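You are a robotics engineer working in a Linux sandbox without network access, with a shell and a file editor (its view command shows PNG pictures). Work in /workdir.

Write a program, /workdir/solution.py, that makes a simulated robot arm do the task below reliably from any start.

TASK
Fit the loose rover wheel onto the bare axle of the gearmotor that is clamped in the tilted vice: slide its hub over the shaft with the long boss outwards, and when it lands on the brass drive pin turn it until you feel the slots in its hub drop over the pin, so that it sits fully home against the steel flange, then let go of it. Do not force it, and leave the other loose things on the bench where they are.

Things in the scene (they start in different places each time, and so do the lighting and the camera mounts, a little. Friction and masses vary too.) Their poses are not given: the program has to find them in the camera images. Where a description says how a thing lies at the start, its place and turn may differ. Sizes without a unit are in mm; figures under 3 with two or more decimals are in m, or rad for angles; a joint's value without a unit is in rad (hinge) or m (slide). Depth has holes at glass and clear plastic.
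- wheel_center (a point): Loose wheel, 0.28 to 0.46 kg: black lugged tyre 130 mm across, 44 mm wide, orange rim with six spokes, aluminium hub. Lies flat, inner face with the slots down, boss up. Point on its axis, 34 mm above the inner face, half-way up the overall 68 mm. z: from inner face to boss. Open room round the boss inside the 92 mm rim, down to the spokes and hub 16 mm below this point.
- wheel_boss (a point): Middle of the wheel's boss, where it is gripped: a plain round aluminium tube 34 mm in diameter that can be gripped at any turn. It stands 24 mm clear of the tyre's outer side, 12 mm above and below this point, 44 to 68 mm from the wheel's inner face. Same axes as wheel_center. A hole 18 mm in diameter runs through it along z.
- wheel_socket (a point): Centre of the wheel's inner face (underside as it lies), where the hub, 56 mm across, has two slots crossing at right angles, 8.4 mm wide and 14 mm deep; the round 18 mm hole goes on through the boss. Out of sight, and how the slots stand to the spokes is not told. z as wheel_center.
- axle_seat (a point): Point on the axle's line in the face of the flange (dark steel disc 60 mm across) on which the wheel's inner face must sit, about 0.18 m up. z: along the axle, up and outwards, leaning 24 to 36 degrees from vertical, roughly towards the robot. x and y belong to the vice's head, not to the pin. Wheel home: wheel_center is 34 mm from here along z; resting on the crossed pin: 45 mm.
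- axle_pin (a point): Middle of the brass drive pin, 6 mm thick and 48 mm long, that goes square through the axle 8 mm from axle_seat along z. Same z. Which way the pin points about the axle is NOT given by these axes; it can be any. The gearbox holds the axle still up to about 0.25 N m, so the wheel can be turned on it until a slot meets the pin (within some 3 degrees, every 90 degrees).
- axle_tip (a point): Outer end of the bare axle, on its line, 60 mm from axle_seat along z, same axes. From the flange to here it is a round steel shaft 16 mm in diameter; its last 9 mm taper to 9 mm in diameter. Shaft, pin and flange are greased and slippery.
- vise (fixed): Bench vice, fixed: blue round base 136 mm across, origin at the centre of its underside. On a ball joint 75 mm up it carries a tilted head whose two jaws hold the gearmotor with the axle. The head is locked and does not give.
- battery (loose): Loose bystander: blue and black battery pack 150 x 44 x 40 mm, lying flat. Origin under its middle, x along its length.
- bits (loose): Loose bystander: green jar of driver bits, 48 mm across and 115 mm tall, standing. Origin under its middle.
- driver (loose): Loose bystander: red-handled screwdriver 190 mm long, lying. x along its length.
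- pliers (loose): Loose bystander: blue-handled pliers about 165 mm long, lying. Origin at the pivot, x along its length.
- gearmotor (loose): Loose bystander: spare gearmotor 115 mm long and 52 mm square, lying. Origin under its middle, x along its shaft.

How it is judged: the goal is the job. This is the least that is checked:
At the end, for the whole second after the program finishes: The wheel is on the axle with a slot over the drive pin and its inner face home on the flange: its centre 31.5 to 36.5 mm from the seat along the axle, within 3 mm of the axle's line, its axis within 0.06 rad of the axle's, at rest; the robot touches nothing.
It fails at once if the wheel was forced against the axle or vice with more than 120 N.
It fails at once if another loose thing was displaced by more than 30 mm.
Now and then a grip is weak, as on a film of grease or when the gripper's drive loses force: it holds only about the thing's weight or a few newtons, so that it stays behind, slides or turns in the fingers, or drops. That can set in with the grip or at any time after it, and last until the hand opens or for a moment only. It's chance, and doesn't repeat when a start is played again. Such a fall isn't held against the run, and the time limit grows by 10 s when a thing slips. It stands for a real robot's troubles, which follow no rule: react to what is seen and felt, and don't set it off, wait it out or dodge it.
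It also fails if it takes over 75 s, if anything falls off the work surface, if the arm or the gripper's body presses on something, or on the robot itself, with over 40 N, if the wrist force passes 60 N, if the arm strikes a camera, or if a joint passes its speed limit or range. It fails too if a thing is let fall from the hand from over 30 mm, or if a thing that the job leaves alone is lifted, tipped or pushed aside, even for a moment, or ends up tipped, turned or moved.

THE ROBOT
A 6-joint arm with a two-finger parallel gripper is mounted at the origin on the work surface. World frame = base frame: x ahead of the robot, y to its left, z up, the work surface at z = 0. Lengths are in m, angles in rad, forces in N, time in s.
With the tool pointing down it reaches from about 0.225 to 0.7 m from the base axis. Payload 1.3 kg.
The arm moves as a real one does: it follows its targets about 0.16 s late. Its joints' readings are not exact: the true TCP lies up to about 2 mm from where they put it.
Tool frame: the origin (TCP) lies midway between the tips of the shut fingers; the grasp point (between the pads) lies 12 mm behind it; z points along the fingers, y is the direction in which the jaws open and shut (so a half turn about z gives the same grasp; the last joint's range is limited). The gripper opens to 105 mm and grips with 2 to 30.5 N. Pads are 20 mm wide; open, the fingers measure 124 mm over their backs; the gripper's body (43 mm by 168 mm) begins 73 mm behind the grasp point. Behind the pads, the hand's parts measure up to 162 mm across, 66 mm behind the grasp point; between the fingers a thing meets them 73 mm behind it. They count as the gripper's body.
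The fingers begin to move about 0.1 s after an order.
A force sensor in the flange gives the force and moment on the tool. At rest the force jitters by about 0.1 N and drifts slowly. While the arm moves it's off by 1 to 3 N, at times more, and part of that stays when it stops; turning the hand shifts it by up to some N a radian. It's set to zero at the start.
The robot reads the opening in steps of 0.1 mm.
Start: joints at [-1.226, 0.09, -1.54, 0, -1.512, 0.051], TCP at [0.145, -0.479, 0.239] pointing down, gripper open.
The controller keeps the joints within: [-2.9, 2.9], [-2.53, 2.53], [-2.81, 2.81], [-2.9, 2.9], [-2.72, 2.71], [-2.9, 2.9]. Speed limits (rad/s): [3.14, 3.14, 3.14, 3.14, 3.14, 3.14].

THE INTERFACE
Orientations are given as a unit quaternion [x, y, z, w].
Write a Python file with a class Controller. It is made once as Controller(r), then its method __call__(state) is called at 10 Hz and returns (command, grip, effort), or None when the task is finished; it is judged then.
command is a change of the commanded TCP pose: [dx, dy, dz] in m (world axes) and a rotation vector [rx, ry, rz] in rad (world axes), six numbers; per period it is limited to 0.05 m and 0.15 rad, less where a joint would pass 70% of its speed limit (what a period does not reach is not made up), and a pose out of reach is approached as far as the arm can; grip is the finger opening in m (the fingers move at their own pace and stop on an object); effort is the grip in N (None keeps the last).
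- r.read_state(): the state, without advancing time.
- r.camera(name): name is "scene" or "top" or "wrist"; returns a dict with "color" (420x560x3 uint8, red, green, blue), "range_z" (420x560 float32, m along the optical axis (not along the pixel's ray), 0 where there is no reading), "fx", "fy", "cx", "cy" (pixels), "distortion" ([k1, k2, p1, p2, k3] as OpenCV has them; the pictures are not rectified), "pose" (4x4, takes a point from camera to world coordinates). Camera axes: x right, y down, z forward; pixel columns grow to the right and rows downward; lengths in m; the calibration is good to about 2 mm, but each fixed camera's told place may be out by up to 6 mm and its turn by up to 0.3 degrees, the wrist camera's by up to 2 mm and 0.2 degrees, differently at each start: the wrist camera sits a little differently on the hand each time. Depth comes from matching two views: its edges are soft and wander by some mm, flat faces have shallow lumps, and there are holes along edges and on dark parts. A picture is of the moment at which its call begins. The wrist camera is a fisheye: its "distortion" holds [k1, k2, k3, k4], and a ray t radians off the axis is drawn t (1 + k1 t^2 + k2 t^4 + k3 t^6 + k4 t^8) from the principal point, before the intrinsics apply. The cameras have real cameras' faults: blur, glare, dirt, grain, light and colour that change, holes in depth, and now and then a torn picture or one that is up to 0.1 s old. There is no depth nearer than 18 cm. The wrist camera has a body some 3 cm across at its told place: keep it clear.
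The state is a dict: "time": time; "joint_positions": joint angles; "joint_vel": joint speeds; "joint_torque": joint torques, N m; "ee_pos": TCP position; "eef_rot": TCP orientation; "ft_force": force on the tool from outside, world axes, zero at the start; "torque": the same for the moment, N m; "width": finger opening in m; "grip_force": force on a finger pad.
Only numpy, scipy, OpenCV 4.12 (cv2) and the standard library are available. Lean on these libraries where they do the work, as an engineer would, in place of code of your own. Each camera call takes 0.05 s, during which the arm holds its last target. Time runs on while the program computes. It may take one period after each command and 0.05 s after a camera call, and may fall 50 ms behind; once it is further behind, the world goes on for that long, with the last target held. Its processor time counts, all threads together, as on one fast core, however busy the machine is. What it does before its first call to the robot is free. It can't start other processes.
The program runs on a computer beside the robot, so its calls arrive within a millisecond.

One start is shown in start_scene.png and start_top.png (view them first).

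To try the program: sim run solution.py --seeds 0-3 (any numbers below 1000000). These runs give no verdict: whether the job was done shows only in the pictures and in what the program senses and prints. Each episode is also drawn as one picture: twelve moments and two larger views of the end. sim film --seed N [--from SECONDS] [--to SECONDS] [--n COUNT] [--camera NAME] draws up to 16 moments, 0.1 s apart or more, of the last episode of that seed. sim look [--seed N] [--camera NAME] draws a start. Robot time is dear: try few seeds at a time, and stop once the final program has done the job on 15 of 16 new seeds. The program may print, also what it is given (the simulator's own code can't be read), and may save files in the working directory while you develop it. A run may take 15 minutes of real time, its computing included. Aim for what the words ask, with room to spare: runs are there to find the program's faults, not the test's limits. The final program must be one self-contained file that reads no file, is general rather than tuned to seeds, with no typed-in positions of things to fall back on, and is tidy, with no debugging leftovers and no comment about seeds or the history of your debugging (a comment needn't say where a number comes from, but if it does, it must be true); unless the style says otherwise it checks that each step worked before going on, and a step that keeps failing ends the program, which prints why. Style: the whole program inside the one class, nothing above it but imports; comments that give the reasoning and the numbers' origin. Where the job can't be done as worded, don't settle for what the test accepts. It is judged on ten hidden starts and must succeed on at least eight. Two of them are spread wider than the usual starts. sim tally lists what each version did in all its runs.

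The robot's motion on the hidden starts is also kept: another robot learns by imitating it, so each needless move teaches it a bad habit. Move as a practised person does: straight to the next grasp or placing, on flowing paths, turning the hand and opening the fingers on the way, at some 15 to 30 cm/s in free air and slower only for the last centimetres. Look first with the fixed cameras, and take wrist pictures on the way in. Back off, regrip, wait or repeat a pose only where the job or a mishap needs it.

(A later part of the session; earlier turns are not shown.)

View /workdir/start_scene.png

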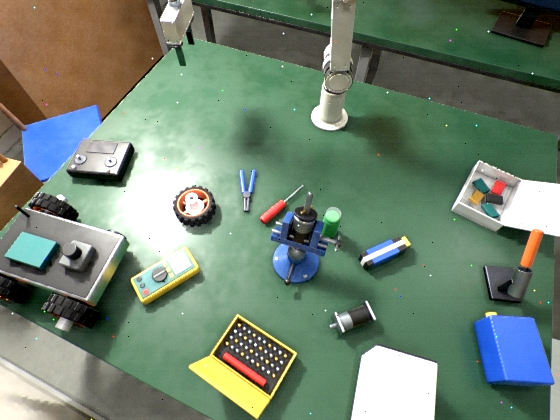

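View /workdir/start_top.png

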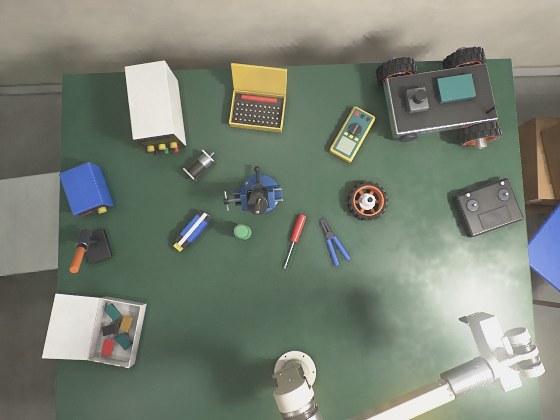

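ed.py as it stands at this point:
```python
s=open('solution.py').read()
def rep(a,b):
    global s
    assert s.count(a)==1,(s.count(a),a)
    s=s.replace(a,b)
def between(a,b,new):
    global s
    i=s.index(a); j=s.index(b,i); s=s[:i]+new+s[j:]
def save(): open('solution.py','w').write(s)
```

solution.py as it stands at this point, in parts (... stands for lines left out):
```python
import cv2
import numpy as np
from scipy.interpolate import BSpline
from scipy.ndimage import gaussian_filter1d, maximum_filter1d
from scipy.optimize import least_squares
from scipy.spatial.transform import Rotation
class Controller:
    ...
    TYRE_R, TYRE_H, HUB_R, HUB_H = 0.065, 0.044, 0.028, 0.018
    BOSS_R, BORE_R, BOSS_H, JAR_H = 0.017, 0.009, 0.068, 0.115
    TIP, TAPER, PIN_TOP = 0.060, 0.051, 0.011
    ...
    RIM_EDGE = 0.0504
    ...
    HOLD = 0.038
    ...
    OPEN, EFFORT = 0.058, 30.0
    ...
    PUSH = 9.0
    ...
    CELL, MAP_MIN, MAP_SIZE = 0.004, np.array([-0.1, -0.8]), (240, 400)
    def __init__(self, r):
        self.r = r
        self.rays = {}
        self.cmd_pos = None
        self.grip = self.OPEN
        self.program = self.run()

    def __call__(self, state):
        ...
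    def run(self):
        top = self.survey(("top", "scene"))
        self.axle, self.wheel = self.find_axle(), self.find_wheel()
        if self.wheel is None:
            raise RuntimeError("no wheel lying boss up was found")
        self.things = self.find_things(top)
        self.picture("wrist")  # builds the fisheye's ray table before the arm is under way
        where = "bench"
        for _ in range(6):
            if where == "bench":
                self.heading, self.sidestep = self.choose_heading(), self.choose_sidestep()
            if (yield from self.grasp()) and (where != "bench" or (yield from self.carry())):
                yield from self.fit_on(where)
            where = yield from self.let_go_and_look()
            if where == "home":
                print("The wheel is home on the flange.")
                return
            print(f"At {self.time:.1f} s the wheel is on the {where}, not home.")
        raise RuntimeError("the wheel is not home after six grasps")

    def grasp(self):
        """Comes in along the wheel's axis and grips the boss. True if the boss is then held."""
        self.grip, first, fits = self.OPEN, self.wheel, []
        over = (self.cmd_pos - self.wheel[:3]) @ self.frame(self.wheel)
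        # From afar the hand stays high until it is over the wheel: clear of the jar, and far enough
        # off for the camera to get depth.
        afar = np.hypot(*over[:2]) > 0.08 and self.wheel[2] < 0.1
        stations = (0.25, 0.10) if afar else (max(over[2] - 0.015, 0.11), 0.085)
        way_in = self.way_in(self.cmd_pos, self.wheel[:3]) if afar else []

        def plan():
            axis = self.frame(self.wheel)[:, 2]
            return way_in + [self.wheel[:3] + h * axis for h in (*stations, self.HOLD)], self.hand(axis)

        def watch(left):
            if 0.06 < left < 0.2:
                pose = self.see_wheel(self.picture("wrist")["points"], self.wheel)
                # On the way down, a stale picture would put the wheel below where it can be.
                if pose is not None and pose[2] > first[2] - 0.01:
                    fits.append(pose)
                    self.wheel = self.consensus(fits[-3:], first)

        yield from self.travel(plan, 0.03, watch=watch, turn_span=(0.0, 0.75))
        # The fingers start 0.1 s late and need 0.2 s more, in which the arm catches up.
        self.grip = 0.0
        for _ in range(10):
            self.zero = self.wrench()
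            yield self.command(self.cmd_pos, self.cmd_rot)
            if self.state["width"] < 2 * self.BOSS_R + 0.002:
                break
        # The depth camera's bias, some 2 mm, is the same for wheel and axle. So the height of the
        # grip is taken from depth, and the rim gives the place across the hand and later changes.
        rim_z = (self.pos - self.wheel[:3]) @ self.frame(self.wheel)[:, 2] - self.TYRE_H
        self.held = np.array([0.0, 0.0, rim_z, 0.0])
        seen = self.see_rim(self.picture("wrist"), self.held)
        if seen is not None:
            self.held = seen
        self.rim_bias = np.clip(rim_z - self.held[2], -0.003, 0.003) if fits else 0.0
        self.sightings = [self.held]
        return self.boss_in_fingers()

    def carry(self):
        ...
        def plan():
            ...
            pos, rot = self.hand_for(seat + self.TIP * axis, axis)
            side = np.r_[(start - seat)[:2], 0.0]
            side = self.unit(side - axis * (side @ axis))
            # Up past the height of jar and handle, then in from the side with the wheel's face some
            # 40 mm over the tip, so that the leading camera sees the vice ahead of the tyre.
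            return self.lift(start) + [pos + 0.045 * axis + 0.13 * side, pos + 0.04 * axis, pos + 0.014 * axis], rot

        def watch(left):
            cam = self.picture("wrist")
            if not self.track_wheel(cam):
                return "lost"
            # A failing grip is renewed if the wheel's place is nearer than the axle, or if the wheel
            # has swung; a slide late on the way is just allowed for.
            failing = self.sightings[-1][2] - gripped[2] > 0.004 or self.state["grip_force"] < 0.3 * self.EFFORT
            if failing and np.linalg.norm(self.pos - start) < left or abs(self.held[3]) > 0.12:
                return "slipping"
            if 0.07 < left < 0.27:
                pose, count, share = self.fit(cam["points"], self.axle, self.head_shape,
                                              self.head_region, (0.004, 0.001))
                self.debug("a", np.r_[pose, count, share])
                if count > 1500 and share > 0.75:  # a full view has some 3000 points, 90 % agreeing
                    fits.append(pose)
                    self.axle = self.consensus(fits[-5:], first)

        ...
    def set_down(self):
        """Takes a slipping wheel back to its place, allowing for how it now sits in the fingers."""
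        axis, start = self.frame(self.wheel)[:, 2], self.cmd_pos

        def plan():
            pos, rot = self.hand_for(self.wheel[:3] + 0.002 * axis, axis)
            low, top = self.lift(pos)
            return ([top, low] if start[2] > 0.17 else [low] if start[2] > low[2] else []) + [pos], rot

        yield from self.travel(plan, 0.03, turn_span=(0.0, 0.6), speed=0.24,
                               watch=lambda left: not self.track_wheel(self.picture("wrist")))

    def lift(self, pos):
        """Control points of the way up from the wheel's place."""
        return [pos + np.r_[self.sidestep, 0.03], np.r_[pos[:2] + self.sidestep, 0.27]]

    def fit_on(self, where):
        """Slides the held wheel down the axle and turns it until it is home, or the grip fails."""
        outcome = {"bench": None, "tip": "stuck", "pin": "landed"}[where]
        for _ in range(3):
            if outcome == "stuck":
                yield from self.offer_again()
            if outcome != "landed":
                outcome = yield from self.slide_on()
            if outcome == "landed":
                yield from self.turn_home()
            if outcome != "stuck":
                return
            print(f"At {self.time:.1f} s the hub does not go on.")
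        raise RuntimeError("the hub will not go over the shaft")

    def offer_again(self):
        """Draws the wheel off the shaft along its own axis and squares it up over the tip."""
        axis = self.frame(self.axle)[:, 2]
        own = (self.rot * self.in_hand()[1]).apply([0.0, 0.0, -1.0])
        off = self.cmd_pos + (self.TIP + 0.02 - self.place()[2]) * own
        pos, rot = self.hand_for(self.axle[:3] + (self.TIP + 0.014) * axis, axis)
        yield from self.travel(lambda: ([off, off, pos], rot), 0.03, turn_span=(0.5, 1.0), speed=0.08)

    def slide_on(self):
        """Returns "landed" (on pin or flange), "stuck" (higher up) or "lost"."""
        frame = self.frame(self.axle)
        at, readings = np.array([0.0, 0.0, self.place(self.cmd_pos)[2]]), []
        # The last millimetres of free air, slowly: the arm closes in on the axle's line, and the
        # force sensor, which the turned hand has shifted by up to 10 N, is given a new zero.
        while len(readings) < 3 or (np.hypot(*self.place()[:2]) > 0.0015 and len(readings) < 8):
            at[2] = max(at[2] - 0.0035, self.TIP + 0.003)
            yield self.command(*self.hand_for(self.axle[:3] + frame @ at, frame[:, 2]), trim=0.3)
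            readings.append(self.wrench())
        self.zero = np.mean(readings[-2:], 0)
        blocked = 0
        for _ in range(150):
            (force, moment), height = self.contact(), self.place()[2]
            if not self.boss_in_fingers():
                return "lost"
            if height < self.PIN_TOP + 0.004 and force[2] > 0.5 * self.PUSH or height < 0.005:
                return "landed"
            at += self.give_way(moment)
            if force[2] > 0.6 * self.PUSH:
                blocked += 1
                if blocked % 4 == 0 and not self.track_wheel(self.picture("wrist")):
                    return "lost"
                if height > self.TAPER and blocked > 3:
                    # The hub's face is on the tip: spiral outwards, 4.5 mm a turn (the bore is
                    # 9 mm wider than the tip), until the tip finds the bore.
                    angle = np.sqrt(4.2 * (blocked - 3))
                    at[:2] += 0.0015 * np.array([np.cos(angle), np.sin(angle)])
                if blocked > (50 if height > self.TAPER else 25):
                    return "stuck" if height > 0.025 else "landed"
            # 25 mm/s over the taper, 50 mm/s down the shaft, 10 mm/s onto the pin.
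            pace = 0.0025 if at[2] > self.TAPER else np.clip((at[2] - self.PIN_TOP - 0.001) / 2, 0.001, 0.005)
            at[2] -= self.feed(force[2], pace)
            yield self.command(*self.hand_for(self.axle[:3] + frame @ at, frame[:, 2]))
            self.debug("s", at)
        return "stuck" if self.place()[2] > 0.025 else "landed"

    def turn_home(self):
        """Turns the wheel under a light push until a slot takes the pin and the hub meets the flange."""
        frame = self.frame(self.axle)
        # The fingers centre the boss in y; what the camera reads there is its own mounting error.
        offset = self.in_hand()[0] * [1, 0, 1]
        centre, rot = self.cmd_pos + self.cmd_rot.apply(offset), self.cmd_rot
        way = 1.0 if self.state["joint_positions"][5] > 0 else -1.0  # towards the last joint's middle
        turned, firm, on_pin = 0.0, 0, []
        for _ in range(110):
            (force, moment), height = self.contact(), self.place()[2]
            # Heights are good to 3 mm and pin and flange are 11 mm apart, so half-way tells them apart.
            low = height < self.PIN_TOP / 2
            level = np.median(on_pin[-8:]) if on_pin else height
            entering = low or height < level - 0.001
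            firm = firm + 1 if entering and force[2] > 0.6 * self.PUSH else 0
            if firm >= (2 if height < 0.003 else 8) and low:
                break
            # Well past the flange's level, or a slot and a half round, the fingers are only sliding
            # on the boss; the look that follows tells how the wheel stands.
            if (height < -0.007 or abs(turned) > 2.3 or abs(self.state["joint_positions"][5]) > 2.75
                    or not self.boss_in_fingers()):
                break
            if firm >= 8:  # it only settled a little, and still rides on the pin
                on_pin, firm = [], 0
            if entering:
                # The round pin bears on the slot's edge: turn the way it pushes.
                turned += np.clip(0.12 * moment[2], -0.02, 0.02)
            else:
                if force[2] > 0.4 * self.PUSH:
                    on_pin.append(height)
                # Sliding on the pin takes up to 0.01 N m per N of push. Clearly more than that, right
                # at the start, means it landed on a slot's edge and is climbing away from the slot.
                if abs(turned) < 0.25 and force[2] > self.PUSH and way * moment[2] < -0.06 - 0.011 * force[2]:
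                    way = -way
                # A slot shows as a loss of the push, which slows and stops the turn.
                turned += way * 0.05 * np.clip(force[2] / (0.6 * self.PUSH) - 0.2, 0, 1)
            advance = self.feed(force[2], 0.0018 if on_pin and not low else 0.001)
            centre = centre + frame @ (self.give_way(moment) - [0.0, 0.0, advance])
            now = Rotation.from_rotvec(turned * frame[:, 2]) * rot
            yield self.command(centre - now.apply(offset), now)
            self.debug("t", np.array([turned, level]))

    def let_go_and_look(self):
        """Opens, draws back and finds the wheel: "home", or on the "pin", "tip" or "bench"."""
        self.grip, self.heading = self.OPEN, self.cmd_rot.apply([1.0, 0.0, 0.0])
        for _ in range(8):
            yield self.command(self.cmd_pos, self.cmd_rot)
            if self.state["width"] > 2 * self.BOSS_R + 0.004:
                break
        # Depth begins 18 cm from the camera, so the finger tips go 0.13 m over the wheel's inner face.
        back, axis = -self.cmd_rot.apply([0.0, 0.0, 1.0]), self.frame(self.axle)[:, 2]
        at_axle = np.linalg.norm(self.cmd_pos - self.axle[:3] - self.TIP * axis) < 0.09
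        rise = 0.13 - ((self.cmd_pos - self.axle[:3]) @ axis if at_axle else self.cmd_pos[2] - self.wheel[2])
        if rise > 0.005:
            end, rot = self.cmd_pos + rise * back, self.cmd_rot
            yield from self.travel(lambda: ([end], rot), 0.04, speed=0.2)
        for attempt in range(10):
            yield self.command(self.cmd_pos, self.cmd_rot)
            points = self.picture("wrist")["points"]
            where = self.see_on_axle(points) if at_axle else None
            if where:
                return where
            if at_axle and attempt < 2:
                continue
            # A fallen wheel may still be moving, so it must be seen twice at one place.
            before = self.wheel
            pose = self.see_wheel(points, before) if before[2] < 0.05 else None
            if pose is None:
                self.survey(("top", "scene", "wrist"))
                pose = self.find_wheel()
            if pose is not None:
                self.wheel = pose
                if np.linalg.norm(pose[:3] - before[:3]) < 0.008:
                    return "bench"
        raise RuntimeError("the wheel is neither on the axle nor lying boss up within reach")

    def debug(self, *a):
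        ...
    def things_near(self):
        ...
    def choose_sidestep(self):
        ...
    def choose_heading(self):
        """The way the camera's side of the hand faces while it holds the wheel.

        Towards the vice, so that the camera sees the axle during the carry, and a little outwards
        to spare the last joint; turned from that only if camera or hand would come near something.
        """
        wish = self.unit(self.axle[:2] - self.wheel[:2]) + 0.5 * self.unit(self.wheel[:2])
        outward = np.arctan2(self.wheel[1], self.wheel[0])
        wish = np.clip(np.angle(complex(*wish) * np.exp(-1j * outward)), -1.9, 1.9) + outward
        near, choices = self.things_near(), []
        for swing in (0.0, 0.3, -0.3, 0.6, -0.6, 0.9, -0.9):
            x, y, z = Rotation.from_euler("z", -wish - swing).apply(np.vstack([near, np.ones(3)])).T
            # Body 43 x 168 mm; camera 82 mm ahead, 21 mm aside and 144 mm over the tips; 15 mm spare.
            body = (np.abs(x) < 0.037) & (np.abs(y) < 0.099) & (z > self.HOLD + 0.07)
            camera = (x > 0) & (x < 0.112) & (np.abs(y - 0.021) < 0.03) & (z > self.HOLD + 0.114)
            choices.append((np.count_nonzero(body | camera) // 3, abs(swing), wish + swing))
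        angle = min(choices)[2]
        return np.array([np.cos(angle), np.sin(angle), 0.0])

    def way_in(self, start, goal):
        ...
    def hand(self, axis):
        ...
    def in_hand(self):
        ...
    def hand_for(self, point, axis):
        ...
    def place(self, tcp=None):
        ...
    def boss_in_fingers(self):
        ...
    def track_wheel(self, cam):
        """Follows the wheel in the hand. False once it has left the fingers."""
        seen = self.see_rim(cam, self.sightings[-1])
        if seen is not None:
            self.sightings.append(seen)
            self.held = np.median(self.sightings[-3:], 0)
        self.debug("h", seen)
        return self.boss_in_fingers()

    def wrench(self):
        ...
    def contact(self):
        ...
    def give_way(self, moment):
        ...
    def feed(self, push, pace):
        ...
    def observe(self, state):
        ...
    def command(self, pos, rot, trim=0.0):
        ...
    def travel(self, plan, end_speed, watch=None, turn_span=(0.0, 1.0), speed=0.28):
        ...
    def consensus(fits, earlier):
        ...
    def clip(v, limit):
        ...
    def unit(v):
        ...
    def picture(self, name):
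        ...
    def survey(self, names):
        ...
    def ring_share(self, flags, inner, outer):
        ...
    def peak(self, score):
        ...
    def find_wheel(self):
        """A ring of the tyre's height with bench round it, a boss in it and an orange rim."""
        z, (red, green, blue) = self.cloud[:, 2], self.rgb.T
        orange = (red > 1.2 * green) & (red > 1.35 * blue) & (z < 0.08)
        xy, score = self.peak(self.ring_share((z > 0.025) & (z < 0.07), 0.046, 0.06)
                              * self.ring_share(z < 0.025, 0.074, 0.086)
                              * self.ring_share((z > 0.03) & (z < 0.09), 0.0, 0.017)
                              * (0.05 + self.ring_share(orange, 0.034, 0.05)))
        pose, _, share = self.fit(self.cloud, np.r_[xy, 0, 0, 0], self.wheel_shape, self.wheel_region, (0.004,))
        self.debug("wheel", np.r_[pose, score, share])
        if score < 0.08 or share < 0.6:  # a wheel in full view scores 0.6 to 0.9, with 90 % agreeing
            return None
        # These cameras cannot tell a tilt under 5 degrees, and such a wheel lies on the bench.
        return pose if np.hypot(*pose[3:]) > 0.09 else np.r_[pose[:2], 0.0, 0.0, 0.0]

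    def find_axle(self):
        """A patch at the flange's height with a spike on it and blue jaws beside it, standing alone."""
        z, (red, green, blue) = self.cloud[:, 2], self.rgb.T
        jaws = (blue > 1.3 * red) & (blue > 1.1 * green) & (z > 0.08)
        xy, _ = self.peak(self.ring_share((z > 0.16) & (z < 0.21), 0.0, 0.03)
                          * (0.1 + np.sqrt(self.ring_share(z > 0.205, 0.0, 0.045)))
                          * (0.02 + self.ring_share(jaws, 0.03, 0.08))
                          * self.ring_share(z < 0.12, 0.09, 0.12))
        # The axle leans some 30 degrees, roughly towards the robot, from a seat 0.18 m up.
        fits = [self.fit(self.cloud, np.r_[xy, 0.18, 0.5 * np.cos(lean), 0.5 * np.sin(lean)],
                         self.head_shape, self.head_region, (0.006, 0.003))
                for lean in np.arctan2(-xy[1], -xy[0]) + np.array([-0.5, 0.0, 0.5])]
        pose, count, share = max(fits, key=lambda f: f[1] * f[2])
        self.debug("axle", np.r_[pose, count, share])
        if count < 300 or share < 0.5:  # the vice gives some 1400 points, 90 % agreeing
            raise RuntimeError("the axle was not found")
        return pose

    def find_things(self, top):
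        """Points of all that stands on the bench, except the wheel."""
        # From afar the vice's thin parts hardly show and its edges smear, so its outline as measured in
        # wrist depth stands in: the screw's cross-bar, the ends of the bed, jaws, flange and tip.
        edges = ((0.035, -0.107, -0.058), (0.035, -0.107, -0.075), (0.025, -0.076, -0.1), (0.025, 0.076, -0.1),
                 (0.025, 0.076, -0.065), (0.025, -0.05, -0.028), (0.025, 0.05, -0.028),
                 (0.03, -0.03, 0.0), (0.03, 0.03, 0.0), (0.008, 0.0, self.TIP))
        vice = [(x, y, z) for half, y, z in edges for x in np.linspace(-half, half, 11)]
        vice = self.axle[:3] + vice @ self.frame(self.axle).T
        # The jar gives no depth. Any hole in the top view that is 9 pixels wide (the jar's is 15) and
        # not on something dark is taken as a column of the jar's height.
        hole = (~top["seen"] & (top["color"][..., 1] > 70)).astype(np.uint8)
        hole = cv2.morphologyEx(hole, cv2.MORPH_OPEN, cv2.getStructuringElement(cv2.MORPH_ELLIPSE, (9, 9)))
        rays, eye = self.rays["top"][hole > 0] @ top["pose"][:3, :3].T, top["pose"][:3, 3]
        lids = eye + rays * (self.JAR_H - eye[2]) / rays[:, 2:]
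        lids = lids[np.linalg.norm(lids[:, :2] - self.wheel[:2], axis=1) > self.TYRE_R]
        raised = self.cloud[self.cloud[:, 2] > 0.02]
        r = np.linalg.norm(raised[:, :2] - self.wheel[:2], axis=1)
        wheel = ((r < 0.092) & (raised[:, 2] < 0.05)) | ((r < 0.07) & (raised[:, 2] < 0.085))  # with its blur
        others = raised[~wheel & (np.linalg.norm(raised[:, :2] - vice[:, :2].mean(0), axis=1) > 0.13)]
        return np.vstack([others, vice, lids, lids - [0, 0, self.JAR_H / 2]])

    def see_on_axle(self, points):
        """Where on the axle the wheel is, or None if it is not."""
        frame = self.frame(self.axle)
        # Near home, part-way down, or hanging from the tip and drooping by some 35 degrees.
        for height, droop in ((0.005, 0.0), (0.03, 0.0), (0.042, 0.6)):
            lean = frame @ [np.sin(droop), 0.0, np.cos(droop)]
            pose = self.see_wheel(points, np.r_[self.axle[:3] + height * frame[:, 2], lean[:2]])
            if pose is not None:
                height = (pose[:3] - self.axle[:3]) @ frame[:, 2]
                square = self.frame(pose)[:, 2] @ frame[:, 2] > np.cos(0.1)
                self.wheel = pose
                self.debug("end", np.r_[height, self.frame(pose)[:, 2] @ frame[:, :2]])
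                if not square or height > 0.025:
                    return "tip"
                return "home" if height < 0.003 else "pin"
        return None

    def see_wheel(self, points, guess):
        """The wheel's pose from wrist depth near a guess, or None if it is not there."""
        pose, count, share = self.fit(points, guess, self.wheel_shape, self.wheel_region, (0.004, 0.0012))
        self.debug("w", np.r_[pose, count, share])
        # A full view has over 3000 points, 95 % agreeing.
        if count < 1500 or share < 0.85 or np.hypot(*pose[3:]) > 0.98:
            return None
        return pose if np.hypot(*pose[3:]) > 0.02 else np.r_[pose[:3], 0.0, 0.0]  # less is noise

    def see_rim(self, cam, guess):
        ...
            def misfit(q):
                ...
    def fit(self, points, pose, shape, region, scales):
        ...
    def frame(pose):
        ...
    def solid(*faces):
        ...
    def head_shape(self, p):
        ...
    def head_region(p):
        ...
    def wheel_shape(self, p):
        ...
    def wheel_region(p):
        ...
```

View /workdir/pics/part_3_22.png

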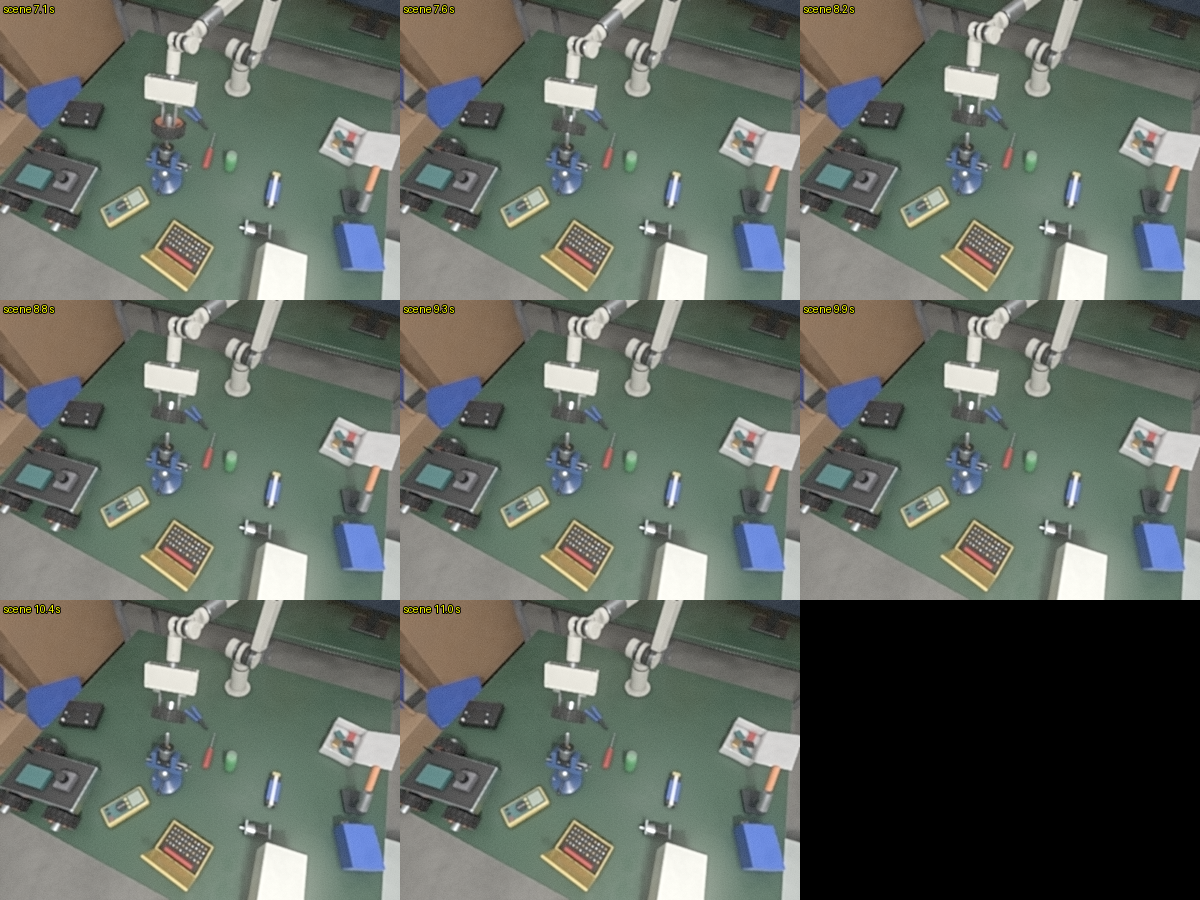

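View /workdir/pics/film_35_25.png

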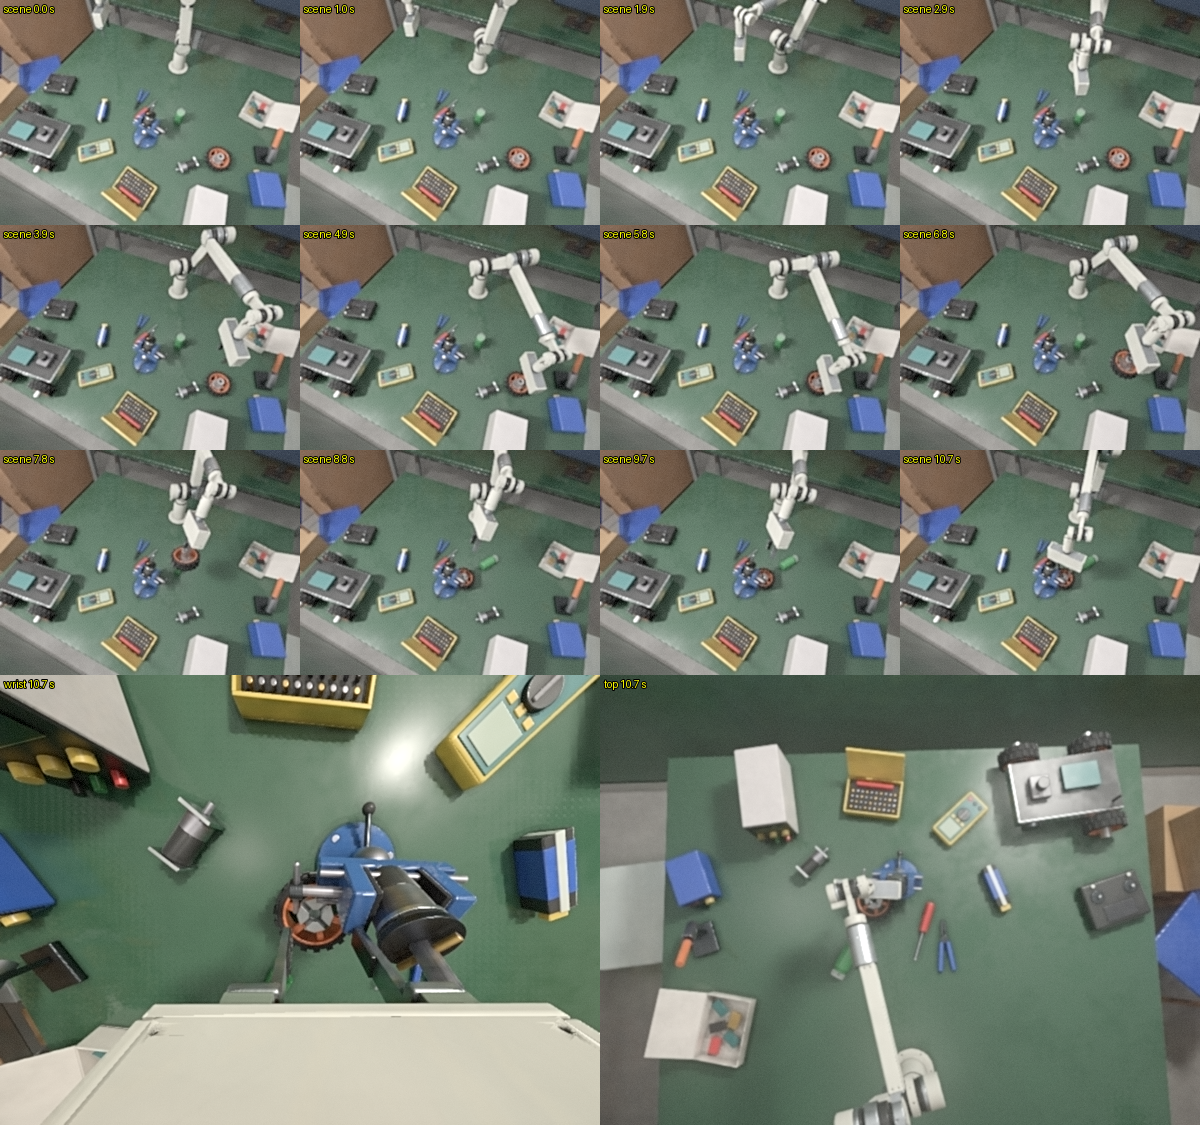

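```bash
cd /workdir; python3 - <<'E'
from ed import *
between("        yield from self.travel(plan, 0.03, turn_span=(0.0, 0.6)","    def lift(",'''        def watch(left):
            held = self.track_wheel(self.picture("wrist"))
            # It may be down before the hand is, or never have left the bench.
            return not held or (self.pos + self.rot.apply(self.in_hand()[0]))[2] < self.wheel[2] + 0.006

        yield from self.travel(plan, 0.03, watch=watch, turn_span=(0.0, 0.6), speed=0.24)

''')
rep('''            self.held = np.median(self.sightings[-3:], 0)
''','''            steady = np.median(self.sightings[-3:], 0)
            self.held = steady if np.linalg.norm((seen - steady)[:3]) < 0.002 else seen
''')
rep("self.sightings[-1][2] - gripped[2] > 0.004","self.held[2] - gripped[2] > 0.004")
between("        self.grip, self.heading = self.OPEN","        # Depth begins 18",'''        # Fingers that have lost the boss open only a little: spread inside the rim of a wheel that
        # hangs askew, they would hook it.
        clear = self.state["width"] + 0.004
        self.grip = self.OPEN if self.boss_in_fingers() else min(clear + 0.004, self.OPEN)
        self.heading = self.cmd_rot.apply([1.0, 0.0, 0.0])
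        for _ in range(5):
            yield self.command(self.cmd_pos, self.cmd_rot)
            if self.state["width"] > clear:
                break
''')
rep('''        for attempt in range(10):
            yield self.command''','''        self.grip = self.OPEN
        for attempt in range(10):
            yield self.command''')
between("        near, choices = self.things_near(), []","        return np.array([np.cos(angle)",'''        near, choices = np.vstack([self.things_near(), np.ones((3, 3))]), []
        for swing in (0.0, 0.3, -0.3, 0.6, -0.6, 0.9, -0.9):
            if abs(wish + swing - outward) < 2.5:
                x, y, z = Rotation.from_euler("z", -wish - swing).apply(near).T
                # What the hand sweeps on its way down: the body, 43 x 168 mm from 85 mm over the
                # tips, and the 3 cm camera, 82 mm ahead, 21 mm aside and 144 mm over them.
                body = self.solid(np.abs(x) - 0.022, np.abs(y) - 0.084, self.HOLD + 0.085 - z)
                camera = self.solid(np.abs(x - 0.05) - 0.047, np.abs(y - 0.021) - 0.015, self.HOLD + 0.129 - z)
                gap = np.sort(np.minimum(body, camera))[2]  # one or two stray points do not count
                choices.append((min(gap, 0.015), -abs(swing), wish + swing))
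        gap, _, angle = max(choices)
        if gap < -0.003:
            raise RuntimeError("there is no room for the hand where the wheel lies")
''')
between("        # These cameras cannot tell a tilt","    def find_axle",'''        if np.hypot(*pose[3:]) > 0.09:
            return pose if np.hypot(*pose[3:]) < 0.6 else None
        # These cameras cannot tell a tilt under 5 degrees. A level wheel lies on the bench, unless its
        # tyre stands 24 mm high: then it is upside down, on its boss.
        return np.r_[pose[:2], 0.0, 0.0, 0.0] if pose[2] < 0.014 else None

''')
rep('''                    self.wheel = self.consensus(fits[-3:], first)

        yield from self.travel(plan, 0.03, watch=watch, turn_span=(0.0, 0.75))
''','''                    self.wheel = self.consensus(fits[-3:], first)
            # A wheel that does not lie flat is not reached for until the wrist camera has confirmed it.
            return left < 0.075 and not fits and first[2] < 0.1 and first[3:].any()

        if (yield from self.travel(plan, 0.03, watch=watch, turn_span=(0.0, 0.75))):
            return False
''')
save()
E
. t.sh; rm -f d/r*; t c 22 "'slide',0.5,99,2,0,None"; t a 20 "'carry',0,99,2,0,None"; t f 26 "'slide',0.85,99,2,0,None"; t g 27 "'carry',1.6,0.2,2,0,None"
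```

```text
== c 'slide',0.5,99,2,0,None
seed 22: ran (20.19 s, 0.14 s of it while the program computed)  {'wrist_N': 14.05, 'joint_speed': 0.2}
    axle 0.0 [   0.5854   -0.1042    0.1869   -0.4926   -0.067  1395.        0.9384] wheel 0.0 [ 0.4241 -0.2103 -0.0032  0.0139  0.0072  0.7006  0.9244] end 13.5 [ 0.0095 -0.0016  0.0014] end 18.8 [-0.0014 -0.0052 -0.0029]
    held range [0.0001 0.0001 0.0005 0.0089] none 0 axle fits 5 [0.0005 0.001  0.0006 0.0076 0.0051] slide 22 lat 4.3 turn 64 -917.3 h 9.7 -2.0 Fz 12.4
    At 13.5 s the wheel is on the pin, not home.
    The wheel is home on the flange.
    /workdir/d/r58_39_19080.pkl
== a 'carry',0,99,2,0,None
seed 20: ran (16.99 s, 0.14 s of it while the program computed)  {'wrist_N': 13.79, 'joint_speed': 0.26}
    axle 0.0 [   0.5678    0.0319    0.1884   -0.4936   -0.0133 1352.        0.9275] wheel 0.0 [ 0.3759 -0.2309 -0.0024 -0.0249 -0.0288  0.6996  0.9273] end 15.6 [-0.0005  0.0014  0.0033]
    held range [0.0012 0.0004 0.027  0.022 ] none 0 axle fits 4 [0.0007 0.0005 0.0004 0.0082 0.0058] slide 18 lat 2.9 turn 32 -1103.2 h 10.4 -0.5 Fz 15.7
    At 3.5 s the wheel is slipping.
    At 4.8 s the wheel is on the bench, not home.
    The wheel is home on the flange.
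    /workdir/d/r56_53_19144.pkl
== f 'slide',0.85,99,2,0,None
seed 26: ran (24.13 s, 0.13 s of it while the program computed)  {'wrist_N': 8.38, 'joint_speed': 0.35}
    axle 0.0 [   0.6134    0.0674    0.1821   -0.5453   -0.0903 1482.        0.8974] wheel 0.0 [ 0.4604 -0.4722 -0.0033 -0.024   0.0016  0.826   0.9041] end 22.8 [-0.0002  0.005   0.0005]
    held range [0.005  0.0012 0.0116 0.2667] none 0 axle fits 10 [0.0013 0.0006 0.001  0.0082 0.0122] slide 18 lat 3.7 turn 36 -1219.4 h 12.5 -2.8 Fz 6.4
    At 6.5 s the wheel is slipping.
    At 11.1 s the wheel is on the bench, not home.
    The wheel is home on the flange.
    /workdir/d/r61_55_19289.pkl
== g 'carry',1.6,0.2,2,0,None
seed 27: ran (21.17 s, 0.82 s of it while the program computed)  {'wrist_N': 4.66, 'joint_speed': 0.38}
    axle 0.0 [   0.5143    0.0284    0.1804   -0.5642    0.0785 1371.        0.9388] wheel 0.0 [ 0.4139 -0.3449 -0.0036 -0.012  -0.01    0.614   0.9129]
    held range [0.0091 0.0033 0.0277 0.2195] none 1 axle fits 2 [0.0005 0.0001 0.0002 0.0076 0.0063] 
    At 5.3 s the wheel is slipping.
    At 8.3 s the wheel is on the bench, not home.
    At 12.0 s the wheel is on the bench, not home.
    At 13.8 s the wheel is on the bench, not home.
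    At 15.6 s the wheel is on the bench, not home.
    At 17.2 s the wheel is on the bench, not home.
    At 19.6 s the wheel is on the bench, not home.
    Stopped at 19.6 s: the wheel is not home after six grasps.
    /workdir/d/r51_52_19410.pkl
```

```bash
cd /workdir; grep -E '^    (h|w|wheel|At) ' o_g.txt | tail -75; grep -E '^    (h|At) ' o_f.txt | head -45;  grep -E '^    t ' o_f.txt; ls -t pics|head -1
```

View /workdir/pics/film_41_27.png

```text
    wheel 0.0 [ 0.4139 -0.3449 -0.0036 -0.012  -0.01    0.614   0.9129]
    w 1.8 [   0.4072   -0.3477   -0.0024   -0.0007   -0.0021 2772.        0.9639]
    w 1.9 [   0.408    -0.3476   -0.0024   -0.0021   -0.0014 2939.        0.9524]
    w 2.1 [   0.4082   -0.3479   -0.0023   -0.0009    0.0008 3232.        0.9583]
    w 2.2 [   0.4085   -0.3478   -0.0021   -0.0028   -0.0001 3798.        0.9618]
    w 2.4 [   0.4085   -0.3477   -0.0021   -0.0001    0.0011 4989.        0.9804]
    h 3.5 [-0.0004  0.0035 -0.009   0.0048]
    h 3.6 [-0.0002  0.0034 -0.0092  0.003 ]
    h 3.8 [-0.0002  0.0035 -0.0092  0.0036]
    h 3.9 [-0.0002  0.0035 -0.0092  0.0038]
    h 4.1 [-0.0002  0.0035 -0.0091  0.0046]
    h 4.2 [-0.0002  0.0035 -0.0091  0.0045]
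    h 4.4 [-0.0002  0.0035 -0.0092  0.0067]
    h 4.5 [-0.0001  0.0035 -0.0093  0.0037]
    h 4.7 [-0.0002  0.0036 -0.009   0.0016]
    h 4.8 [-0.0002  0.0036 -0.0089  0.0011]
    h 5.0 [-0.0003  0.0036 -0.0089  0.0014]
    h 5.1 [-0.0007  0.0032 -0.0058 -0.0025]
    h 5.3 [-0.0092  0.0003  0.0184 -0.2128]
    At 5.3 s the wheel is slipping.
    h 5.4 None
    w 5.8 [ 0.4085 -0.3478 -0.0021  0.      0.      0.      0.    ]
    wheel 5.8 [ 0.1935 -0.068   0.0575 -0.5282  0.0196  0.0872  0.9057]
    wheel 6.2 [ 0.1706 -0.1022  0.0847 -0.4416  0.1122  0.0865  0.8932]
    wheel 6.5 [ 0.1803 -0.1001  0.0511 -0.209  -0.4119  0.125   0.8696]
    wheel 6.8 [ 0.2111 -0.1073  0.0405 -0.2079 -0.461   0.1615  0.8736]
    w 7.1 [ 0.2077 -0.1142  0.0436 -0.0902 -0.479   0.      0.    ]
    wheel 7.1 [ 0.2028 -0.0966  0.0476  0.0746 -0.5994  0.147   0.8944]
    w 7.5 [ 0.2251 -0.1061  0.0423 -0.8238 -0.4752  0.      0.    ]
    wheel 7.5 [ 0.1889 -0.1167  0.0455  0.0008 -0.4287  0.1115  0.9536]
    w 7.9 [ 0.1889 -0.1167  0.0455  0.0008 -0.4287  0.      0.    ]
    wheel 7.9 [ 0.2103 -0.1049  0.0405 -0.1901 -0.4994  0.131   0.8887]
    w 8.3 [ 0.1961 -0.1015  0.0494 -0.405  -0.8568  0.      0.    ]
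    wheel 8.3 [ 0.2089 -0.1073  0.0393 -0.1805 -0.54    0.138   0.8772]
    At 8.3 s the wheel is on the bench, not home.
    w 9.8 [   0.1876   -0.1086    0.0247    0.1038   -0.4476 1150.        0.7078]
    w 9.9 [   0.1862   -0.1084    0.0248    0.1091   -0.4481 1354.        0.7666]
    w 10.1 [   0.1856   -0.1078    0.0247    0.1094   -0.4443 1560.        0.7808]
    w 10.2 [   0.1859   -0.1078    0.0247    0.1052   -0.4439 1719.        0.7958]
    w 10.3 [   0.1859   -0.107     0.0251    0.1051   -0.4452 1854.        0.7848]
    w 11.7 [   0.1858   -0.1075    0.0248    0.1075   -0.4452 2240.        0.7564]
    wheel 11.7 [ 0.1874 -0.108   0.0279  0.1115 -0.4418  0.3858  0.8617]
    w 12.0 [   0.1863   -0.1072    0.0245    0.1103   -0.4398 5082.        0.719 ]
    wheel 12.0 [ 0.1876 -0.1082  0.0277  0.1107 -0.4402  0.3912  0.8652]
    At 12.0 s the wheel is on the bench, not home.
    w 12.3 [   0.1859   -0.1074    0.0245    0.1125   -0.4414 5069.        0.7172]
    w 12.4 [   0.1857   -0.1076    0.0245    0.1141   -0.4411 5215.        0.7208]
    w 12.6 [   0.1858   -0.1072    0.0249    0.1139   -0.4409 5832.        0.7092]
    w 13.8 [   0.1853   -0.1073    0.0251    0.111    -0.4431 5789.        0.7058]
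    wheel 13.8 [ 0.1876 -0.1082  0.0277  0.1111 -0.4374  0.3696  0.8622]
    At 13.8 s the wheel is on the bench, not home.
    w 14.2 [   0.1857   -0.1078    0.0249    0.1101   -0.4417 5803.        0.7397]
    w 14.3 [   0.1854   -0.1075    0.0251    0.1115   -0.4401 6157.        0.7117]
    w 15.6 [   0.1855   -0.1082    0.0248    0.1129   -0.4406 6019.        0.7397]
    wheel 15.6 [ 0.1868 -0.1076  0.0282  0.1137 -0.4421  0.3598  0.8541]
    At 15.6 s the wheel is on the bench, not home.
    w 15.8 [   0.1856   -0.108     0.0249    0.1114   -0.4406 5978.        0.7286]
    w 16.0 [   0.1855   -0.1076    0.0252    0.1113   -0.4424 6399.        0.7163]
    w 17.2 [   0.1852   -0.1079    0.0252    0.1124   -0.4411 6063.        0.7296]
    wheel 17.2 [ 0.1878 -0.1085  0.0276  0.1087 -0.4402  0.366   0.8733]
    At 17.2 s the wheel is on the bench, not home.
    w 17.6 [   0.1855   -0.1079    0.0251    0.1149   -0.4404 6103.        0.7418]
    w 17.7 [   0.1854   -0.1079    0.0251    0.1122   -0.4416 6528.        0.7438]
    w 18.9 [   0.1851   -0.108     0.0251    0.1117   -0.4395 6117.        0.7529]
    wheel 18.9 [ 0.1937 -0.1087  0.0493 -0.1321 -0.6733  0.35    0.8961]
    w 19.3 [   0.1851   -0.1078    0.0252    0.1156   -0.4412 6130.        0.734 ]
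    wheel 19.3 [ 0.1904 -0.1079  0.0455 -0.0025 -0.6745  0.3556  0.9087]
    w 19.6 [   0.1852   -0.108     0.0252    0.1118   -0.4395 6116.        0.7268]
    wheel 19.6 [ 0.1871 -0.1084  0.0279  0.1166 -0.4398  0.3528  0.8586]
    At 19.6 s the wheel is on the bench, not home.
    h 3.5 [-0.0005  0.0017 -0.0069 -0.0008]
    h 3.6 [-0.0004  0.0016 -0.007   0.0001]
    h 3.8 [-0.0004  0.0017 -0.0069 -0.0036]
    h 3.9 [-0.0004  0.0017 -0.0069 -0.0039]
    h 4.1 [-0.0004  0.0016 -0.0069 -0.0036]
    h 4.2 [-0.0004  0.0016 -0.007  -0.0038]
    h 4.4 [-0.0004  0.0016 -0.0071 -0.0021]
    h 4.5 [-0.0003  0.0016 -0.0071 -0.0007]
    h 4.7 [-0.0004  0.0016 -0.007  -0.0017]
    h 4.8 [-0.0004  0.0016 -0.0069 -0.0054]
    h 5.0 [-0.0005  0.0017 -0.0069 -0.0067]
    h 5.1 [-0.0005  0.0017 -0.0069 -0.0074]
    h 5.3 [-0.0005  0.0017 -0.0068 -0.0089]
    h 5.4 [-0.0005  0.0017 -0.0068 -0.0122]
    h 5.6 [-0.0005  0.0018 -0.0067 -0.0157]
    h 5.7 [-0.0004  0.0018 -0.0067 -0.0212]
    h 5.9 [-0.0005  0.0018 -0.0067 -0.0288]
    h 6.0 [-0.0009  0.0017 -0.0064 -0.0568]
    h 6.2 [-0.0014  0.0017 -0.0062 -0.0947]
    h 6.3 [-0.0019  0.0016 -0.006  -0.1284]
    h 6.5 [-0.0023  0.0016 -0.0058 -0.1555]
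    At 6.5 s the wheel is slipping.
    h 6.6 [-0.0022  0.0016 -0.0059 -0.1602]
    h 6.8 [-0.0023  0.0016 -0.0059 -0.1569]
    h 6.9 [-0.0029  0.0017 -0.0056 -0.1925]
    h 7.1 [-0.003   0.0017 -0.0056 -0.2049]
    h 7.2 [-0.0031  0.0017 -0.0055 -0.2129]
    h 7.4 [-0.0031  0.0017 -0.0055 -0.2134]
    h 7.5 [-0.003   0.0016 -0.0056 -0.2151]
    h 7.7 [-0.0031  0.0016 -0.0056 -0.2161]
    h 7.8 [-0.0032  0.0016 -0.0055 -0.2166]
    h 8.0 [-0.0032  0.0016 -0.0055 -0.2164]
    h 8.1 [-0.0033  0.0016 -0.0055 -0.2136]
    h 8.3 [-0.0033  0.0016 -0.0056 -0.2095]
    h 8.4 [-0.0033  0.0016 -0.0056 -0.2071]
    h 8.6 [-0.0033  0.0015 -0.0057 -0.206 ]
    h 8.7 [-0.0033  0.0015 -0.0057 -0.2041]
    h 8.9 [-0.0033  0.0015 -0.0057 -0.2034]
    h 9.0 [-0.0033  0.0015 -0.0057 -0.2031]
    h 9.2 [-0.0033  0.0015 -0.0058 -0.2028]
    h 9.3 [-0.0033  0.0015 -0.0057 -0.204 ]
    h 9.5 [-0.0033  0.0015 -0.0057 -0.2047]
    h 9.6 [-0.0033  0.0015 -0.0057 -0.2052]
    h 9.8 [-0.0033  0.0015 -0.0057 -0.2046]
    At 11.1 s the wheel is on the bench, not home.
    t 18.2 [-43.3  13.3] [ 0.   0.2 12.5] [ 2.1 -1.4  5.3] [-0.14 -0.18 -0.08]
    t 18.3 [-82.6  13.3] [-0.5  0.2 12.1] [ 2.2 -0.5  6.4] [-0.2  -0.23 -0.05]
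    t 18.4 [-132.1   12.9] [-1.1 -0.3 11.9] [ 1.2 -0.9  4.6] [-0.07 -0.14 -0.05]
    t 18.5 [-165.1   12.5] [-1.4 -1.1 11.6] [ 1.5 -0.3  5.1] [-0.07 -0.07 -0.03]
    t 18.6 [-202.2   12.3] [-1.8 -1.3 11.6] [ 1.7 -0.2  5.3] [-0.05 -0.06 -0.05]
    t 18.7 [-241.6   12.1] [-2.1 -1.3 11.4] [ 1.2 -0.7  4.7] [-0.05 -0.01 -0.04]
    t 18.8 [-275.2   12. ] [-2.3 -1.4 11.3] [-0.  -1.4  5.7] [-0.05 -0.02 -0.  ]
    t 18.9 [-317.8   11.9] [-2.5 -1.4 11.2] [ 0.2 -0.2  5.4] [-0.06  0.02 -0.03]
    t 19.0 [-357.5   11.8] [-2.7 -1.4 11.1] [-0.1 -1.2  6.4] [-0.07  0.01 -0.01]
    t 19.1 [-407.1   11.6] [-2.8 -1.5 10.9] [ 0.2 -0.5  5.9] [-0.12  0.07 -0.02]
    t 19.2 [-451.8   11.5] [-2.9 -1.5 10.7] [-0.2 -0.8  5.4] [-0.12  0.06 -0.04]
    t 19.3 [-491.8   11.4] [-2.9 -1.5 10.5] [-0.   0.2  6.2] [-0.09  0.07 -0.02]
    t 19.4 [-539.1   11.3] [-3.  -1.5 10.3] [-0.  -0.6  6. ] [-0.09  0.09 -0.05]
    t 19.5 [-584.7   11.1] [-3.  -1.4 10.1] [ 0.7 -0.9  5.2] [-0.11  0.1  -0.02]
    t 19.6 [-623.   11.] [-3.  -1.4  9.9] [-0.2 -1.3  6.3] [-0.08  0.12 -0.01]
    t 19.7 [-671.4   10.8] [-3.1 -1.4  9.7] [-0.2 -1.1  5.8] [-0.09  0.15 -0.02]
    t 19.8 [-715.1   10.6] [-3.1 -1.4  9.5] [-0.1 -0.   5.5] [-0.07  0.13 -0.01]
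    t 19.9 [-755.7   10.4] [-3.1 -1.4  9.3] [-0.1 -0.1  5. ] [-0.1   0.16 -0.03]
    t 20.0 [-792.1   10.2] [-3.1 -1.4  9.1] [-0.9 -0.5  5.3] [-0.1   0.19 -0.01]
    t 20.1 [-830.7   10. ] [-3.1 -1.5  8.9] [-1.4 -1.1  5.6] [-0.12  0.23 -0.04]
    t 20.2 [-873.     9.8] [-3.1 -1.5  8.7] [-2.4 -1.3  6.4] [-0.13  0.22 -0.02]
    t 20.3 [-922.     9.6] [-3.2 -1.5  8.6] [-1.2 -1.3  5.3] [-0.1   0.29 -0.05]
    t 20.4 [-960.9    9.4] [-3.1 -1.5  8.4] [-1.1 -0.3  6.1] [-0.1   0.26 -0.01]
    t 20.5 [-1007.      9.2] [-2.9 -1.5  8.2] [-0.5 -1.5  6. ] [-0.11  0.26 -0.05]
    t 20.6 [-1052.2     9. ] [-2.7 -1.5  8. ] [-0.5 -1.5  4.7] [-0.11  0.25 -0.06]
    t 20.7 [-1086.      8.8] [-2.6 -1.5  7.7] [ 0.1 -0.6  4.3] [-0.06  0.16 -0.05]
    t 20.8 [-1115.9     8.6] [-2.9 -1.4  7.1] [-2.1 -1.2  1.2] [-0.03  0.51 -0.09]
    t 20.9 [-1127.2     8.5] [-2.9 -1.4  6.5] [-2.6 -0.8  0.4] [-0.04  0.52 -0.09]
    t 21.0 [-1137.4     8.5] [-2.9 -1.2  5.3] [-2.4 -0.6  1. ] [-0.09  0.61 -0.06]
    t 21.1 [-1144.5     8.5] [-2.8 -0.9  3.8] [-3.7 -1.5  0.9] [-0.19  0.75 -0.07]
    t 21.2 [-1153.3     8.5] [-2.7 -0.7  2.5] [-4.2 -2.6  1.4] [-0.27  0.84 -0.11]
    t 21.3 [-1166.3     8.5] [-2.5 -0.6  1.3] [-4.5 -2.1  2.2] [-0.3   0.87 -0.09]
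    t 21.4 [-1177.5     8.5] [-2.2 -0.5  0. ] [-4.7 -3.   2.6] [-0.34  0.91 -0.11]
    t 21.5 [-1191.1     8.5] [-1.8 -0.9 -1.2] [-4.1 -3.9  4.4] [-0.64  0.78 -0.12]
    t 21.6 [-1205.7     8.5] [-1.5 -1.1 -2.1] [-2.9 -3.9  5.7] [-0.78  0.68 -0.11]
    t 21.7 [-1219.4     8.5] [-1.7 -1.1 -2.8] [-3.3 -3.7  6. ] [-0.67  0.6  -0.09]
film_39_27.png
```

```text
The path /workdir/pics/film_41_27.png does not exist. Please provide a valid path.
```

```bash
cd /workdir; python3 - <<'E'
from ed import *
between("        top = self.survey((","        self.things =",'''        for _ in range(3):
            top = self.survey(("top", "scene"))
            self.axle, self.wheel = self.find_axle(), self.find_wheel()
            if self.axle is not None and self.wheel is not None:
                break
        else:
            raise RuntimeError(f"the {'axle' if self.axle is None else 'wheel'} was not found")
''')
between("        if count < 300 or","    def find_things",'''        return pose if count > 300 and share > 0.5 else None  # the vice gives some 1400 points, 90 % agreeing

''')
between("            # A wheel that does not lie flat","        # The fingers start",'''            # From afar, a fallen wheel that leans on its boss looks like one that leans on a tool.
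            if left < 0.075 and not fits and first[2] < 0.1 and first[3:].any():
                raise RuntimeError("the wheel has fallen boss down, and one hand cannot turn it over")

        yield from self.travel(plan, 0.03, watch=watch, turn_span=(0.0, 0.75))
''')
rep("share < 0.85","share < 0.83")
rep("# A full view has over 3000 points, 95 % agreeing.","# A full view has over 3000 points, 95 % agreeing; upside down, under 80 % agree.")
rep('''        return [pos + np.r_[self.sidestep, 0.03], np.r_[pos[:2] + self.sidestep, 0.27]]''','''        # Beside the vice it must gain the tip's height first; further off it climbs on the way.
        top = np.interp(np.linalg.norm((pos - self.axle[:3])[:2]), (0.25, 0.45), (0.27, 0.23))
        return [pos + np.r_[self.sidestep, 0.03], np.r_[pos[:2] + self.sidestep, top]]''')
between("    def slide_on(","    def turn_home(",'''    def slide_on(self):
        """Slides the hub down the shaft. Returns "landed" (on pin or flange), "stuck" (higher up) or "lost"."""
        frame = self.frame(self.axle)
        home, rot = self.hand_for(self.axle[:3], frame[:, 2])
        at, readings = np.array([0.0, 0.0, self.place(self.cmd_pos)[2]]), []
        # The last millimetres of free air, slowly: the arm closes in on the axle's line, and the
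        # force sensor, which the turned hand has shifted by up to 10 N, is given a new zero.
        while len(readings) < 3 or (np.hypot(*self.place()[:2]) > 0.0015 and len(readings) < 8):
            at[2] = max(at[2] - 0.0035, self.TIP + 0.003)
            yield self.command(home + frame @ at, rot, trim=0.3)
            readings.append(self.wrench())
        self.zero = np.mean(readings[-2:], 0)
        blocked, deepest = 0, self.TIP
        for _ in range(120):
            (force, moment), height = self.contact(), self.place()[2]
            if not self.boss_in_fingers():
                return "lost"
            if height < self.PIN_TOP / 2 or (height < self.PIN_TOP + 0.004 and force[2] > 0.5 * self.PUSH):
                return "landed"
            if height < deepest - 0.005:
                blocked, deepest = 0, height
            if force[2] > 0.6 * self.PUSH:
                blocked += 1
                if blocked % 4 == 0:  # it may have slid in the fingers, and be lower than thought
                    self.track_wheel(self.picture("wrist"))
                if height > self.TAPER and blocked > 3:
                    # The hub's face is on the tip. Spiral outwards by 4.5 mm a turn (half of what the
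                    # bore is wider than the tip), out to 10 mm, until the tip finds the bore.
                    angle = np.sqrt(4.2 * (blocked - 3))
                    at[:2] += 0.0015 * np.array([np.cos(angle), np.sin(angle)])
                if blocked > (50 if height > self.TAPER else 20):
                    break
            # 25 mm/s over the taper, 50 mm/s down the shaft, 10 mm/s onto the pin.
            aim = self.place(self.cmd_pos)[2]
            pace = 0.0025 if aim > self.TAPER else np.clip((aim - self.PIN_TOP - 0.001) / 2, 0.001, 0.005)
            at += self.give_way(moment) - [0.0, 0.0, self.feed(force[2], pace)]
            yield self.command(home + frame @ at, rot)
            self.debug("s", at)
        return "stuck" if self.place()[2] > 0.025 else "landed"

''')
rep('"home" if height < 0.003 else "pin"','"home" if height < 0.004 else "pin"  # on the pin it stands at 11 mm')
import re
open('solution_dbg.py','w').write(s)
s=re.sub(r"    def debug\(self, \*a\):\n        pass\n\n","",s)
s=re.sub(r"(?m)^ +self\.debug\(.*\n","",s)
import ed; ed.s=s
open('solution.py','w').write(s)
E
grep -c debug solution.py solution_dbg.py; wc -l solution.py solution_dbg.py
```

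```text
solution.py:0
solution_dbg.py:9
  723 solution.py
  734 solution_dbg.py
 1457 total
```

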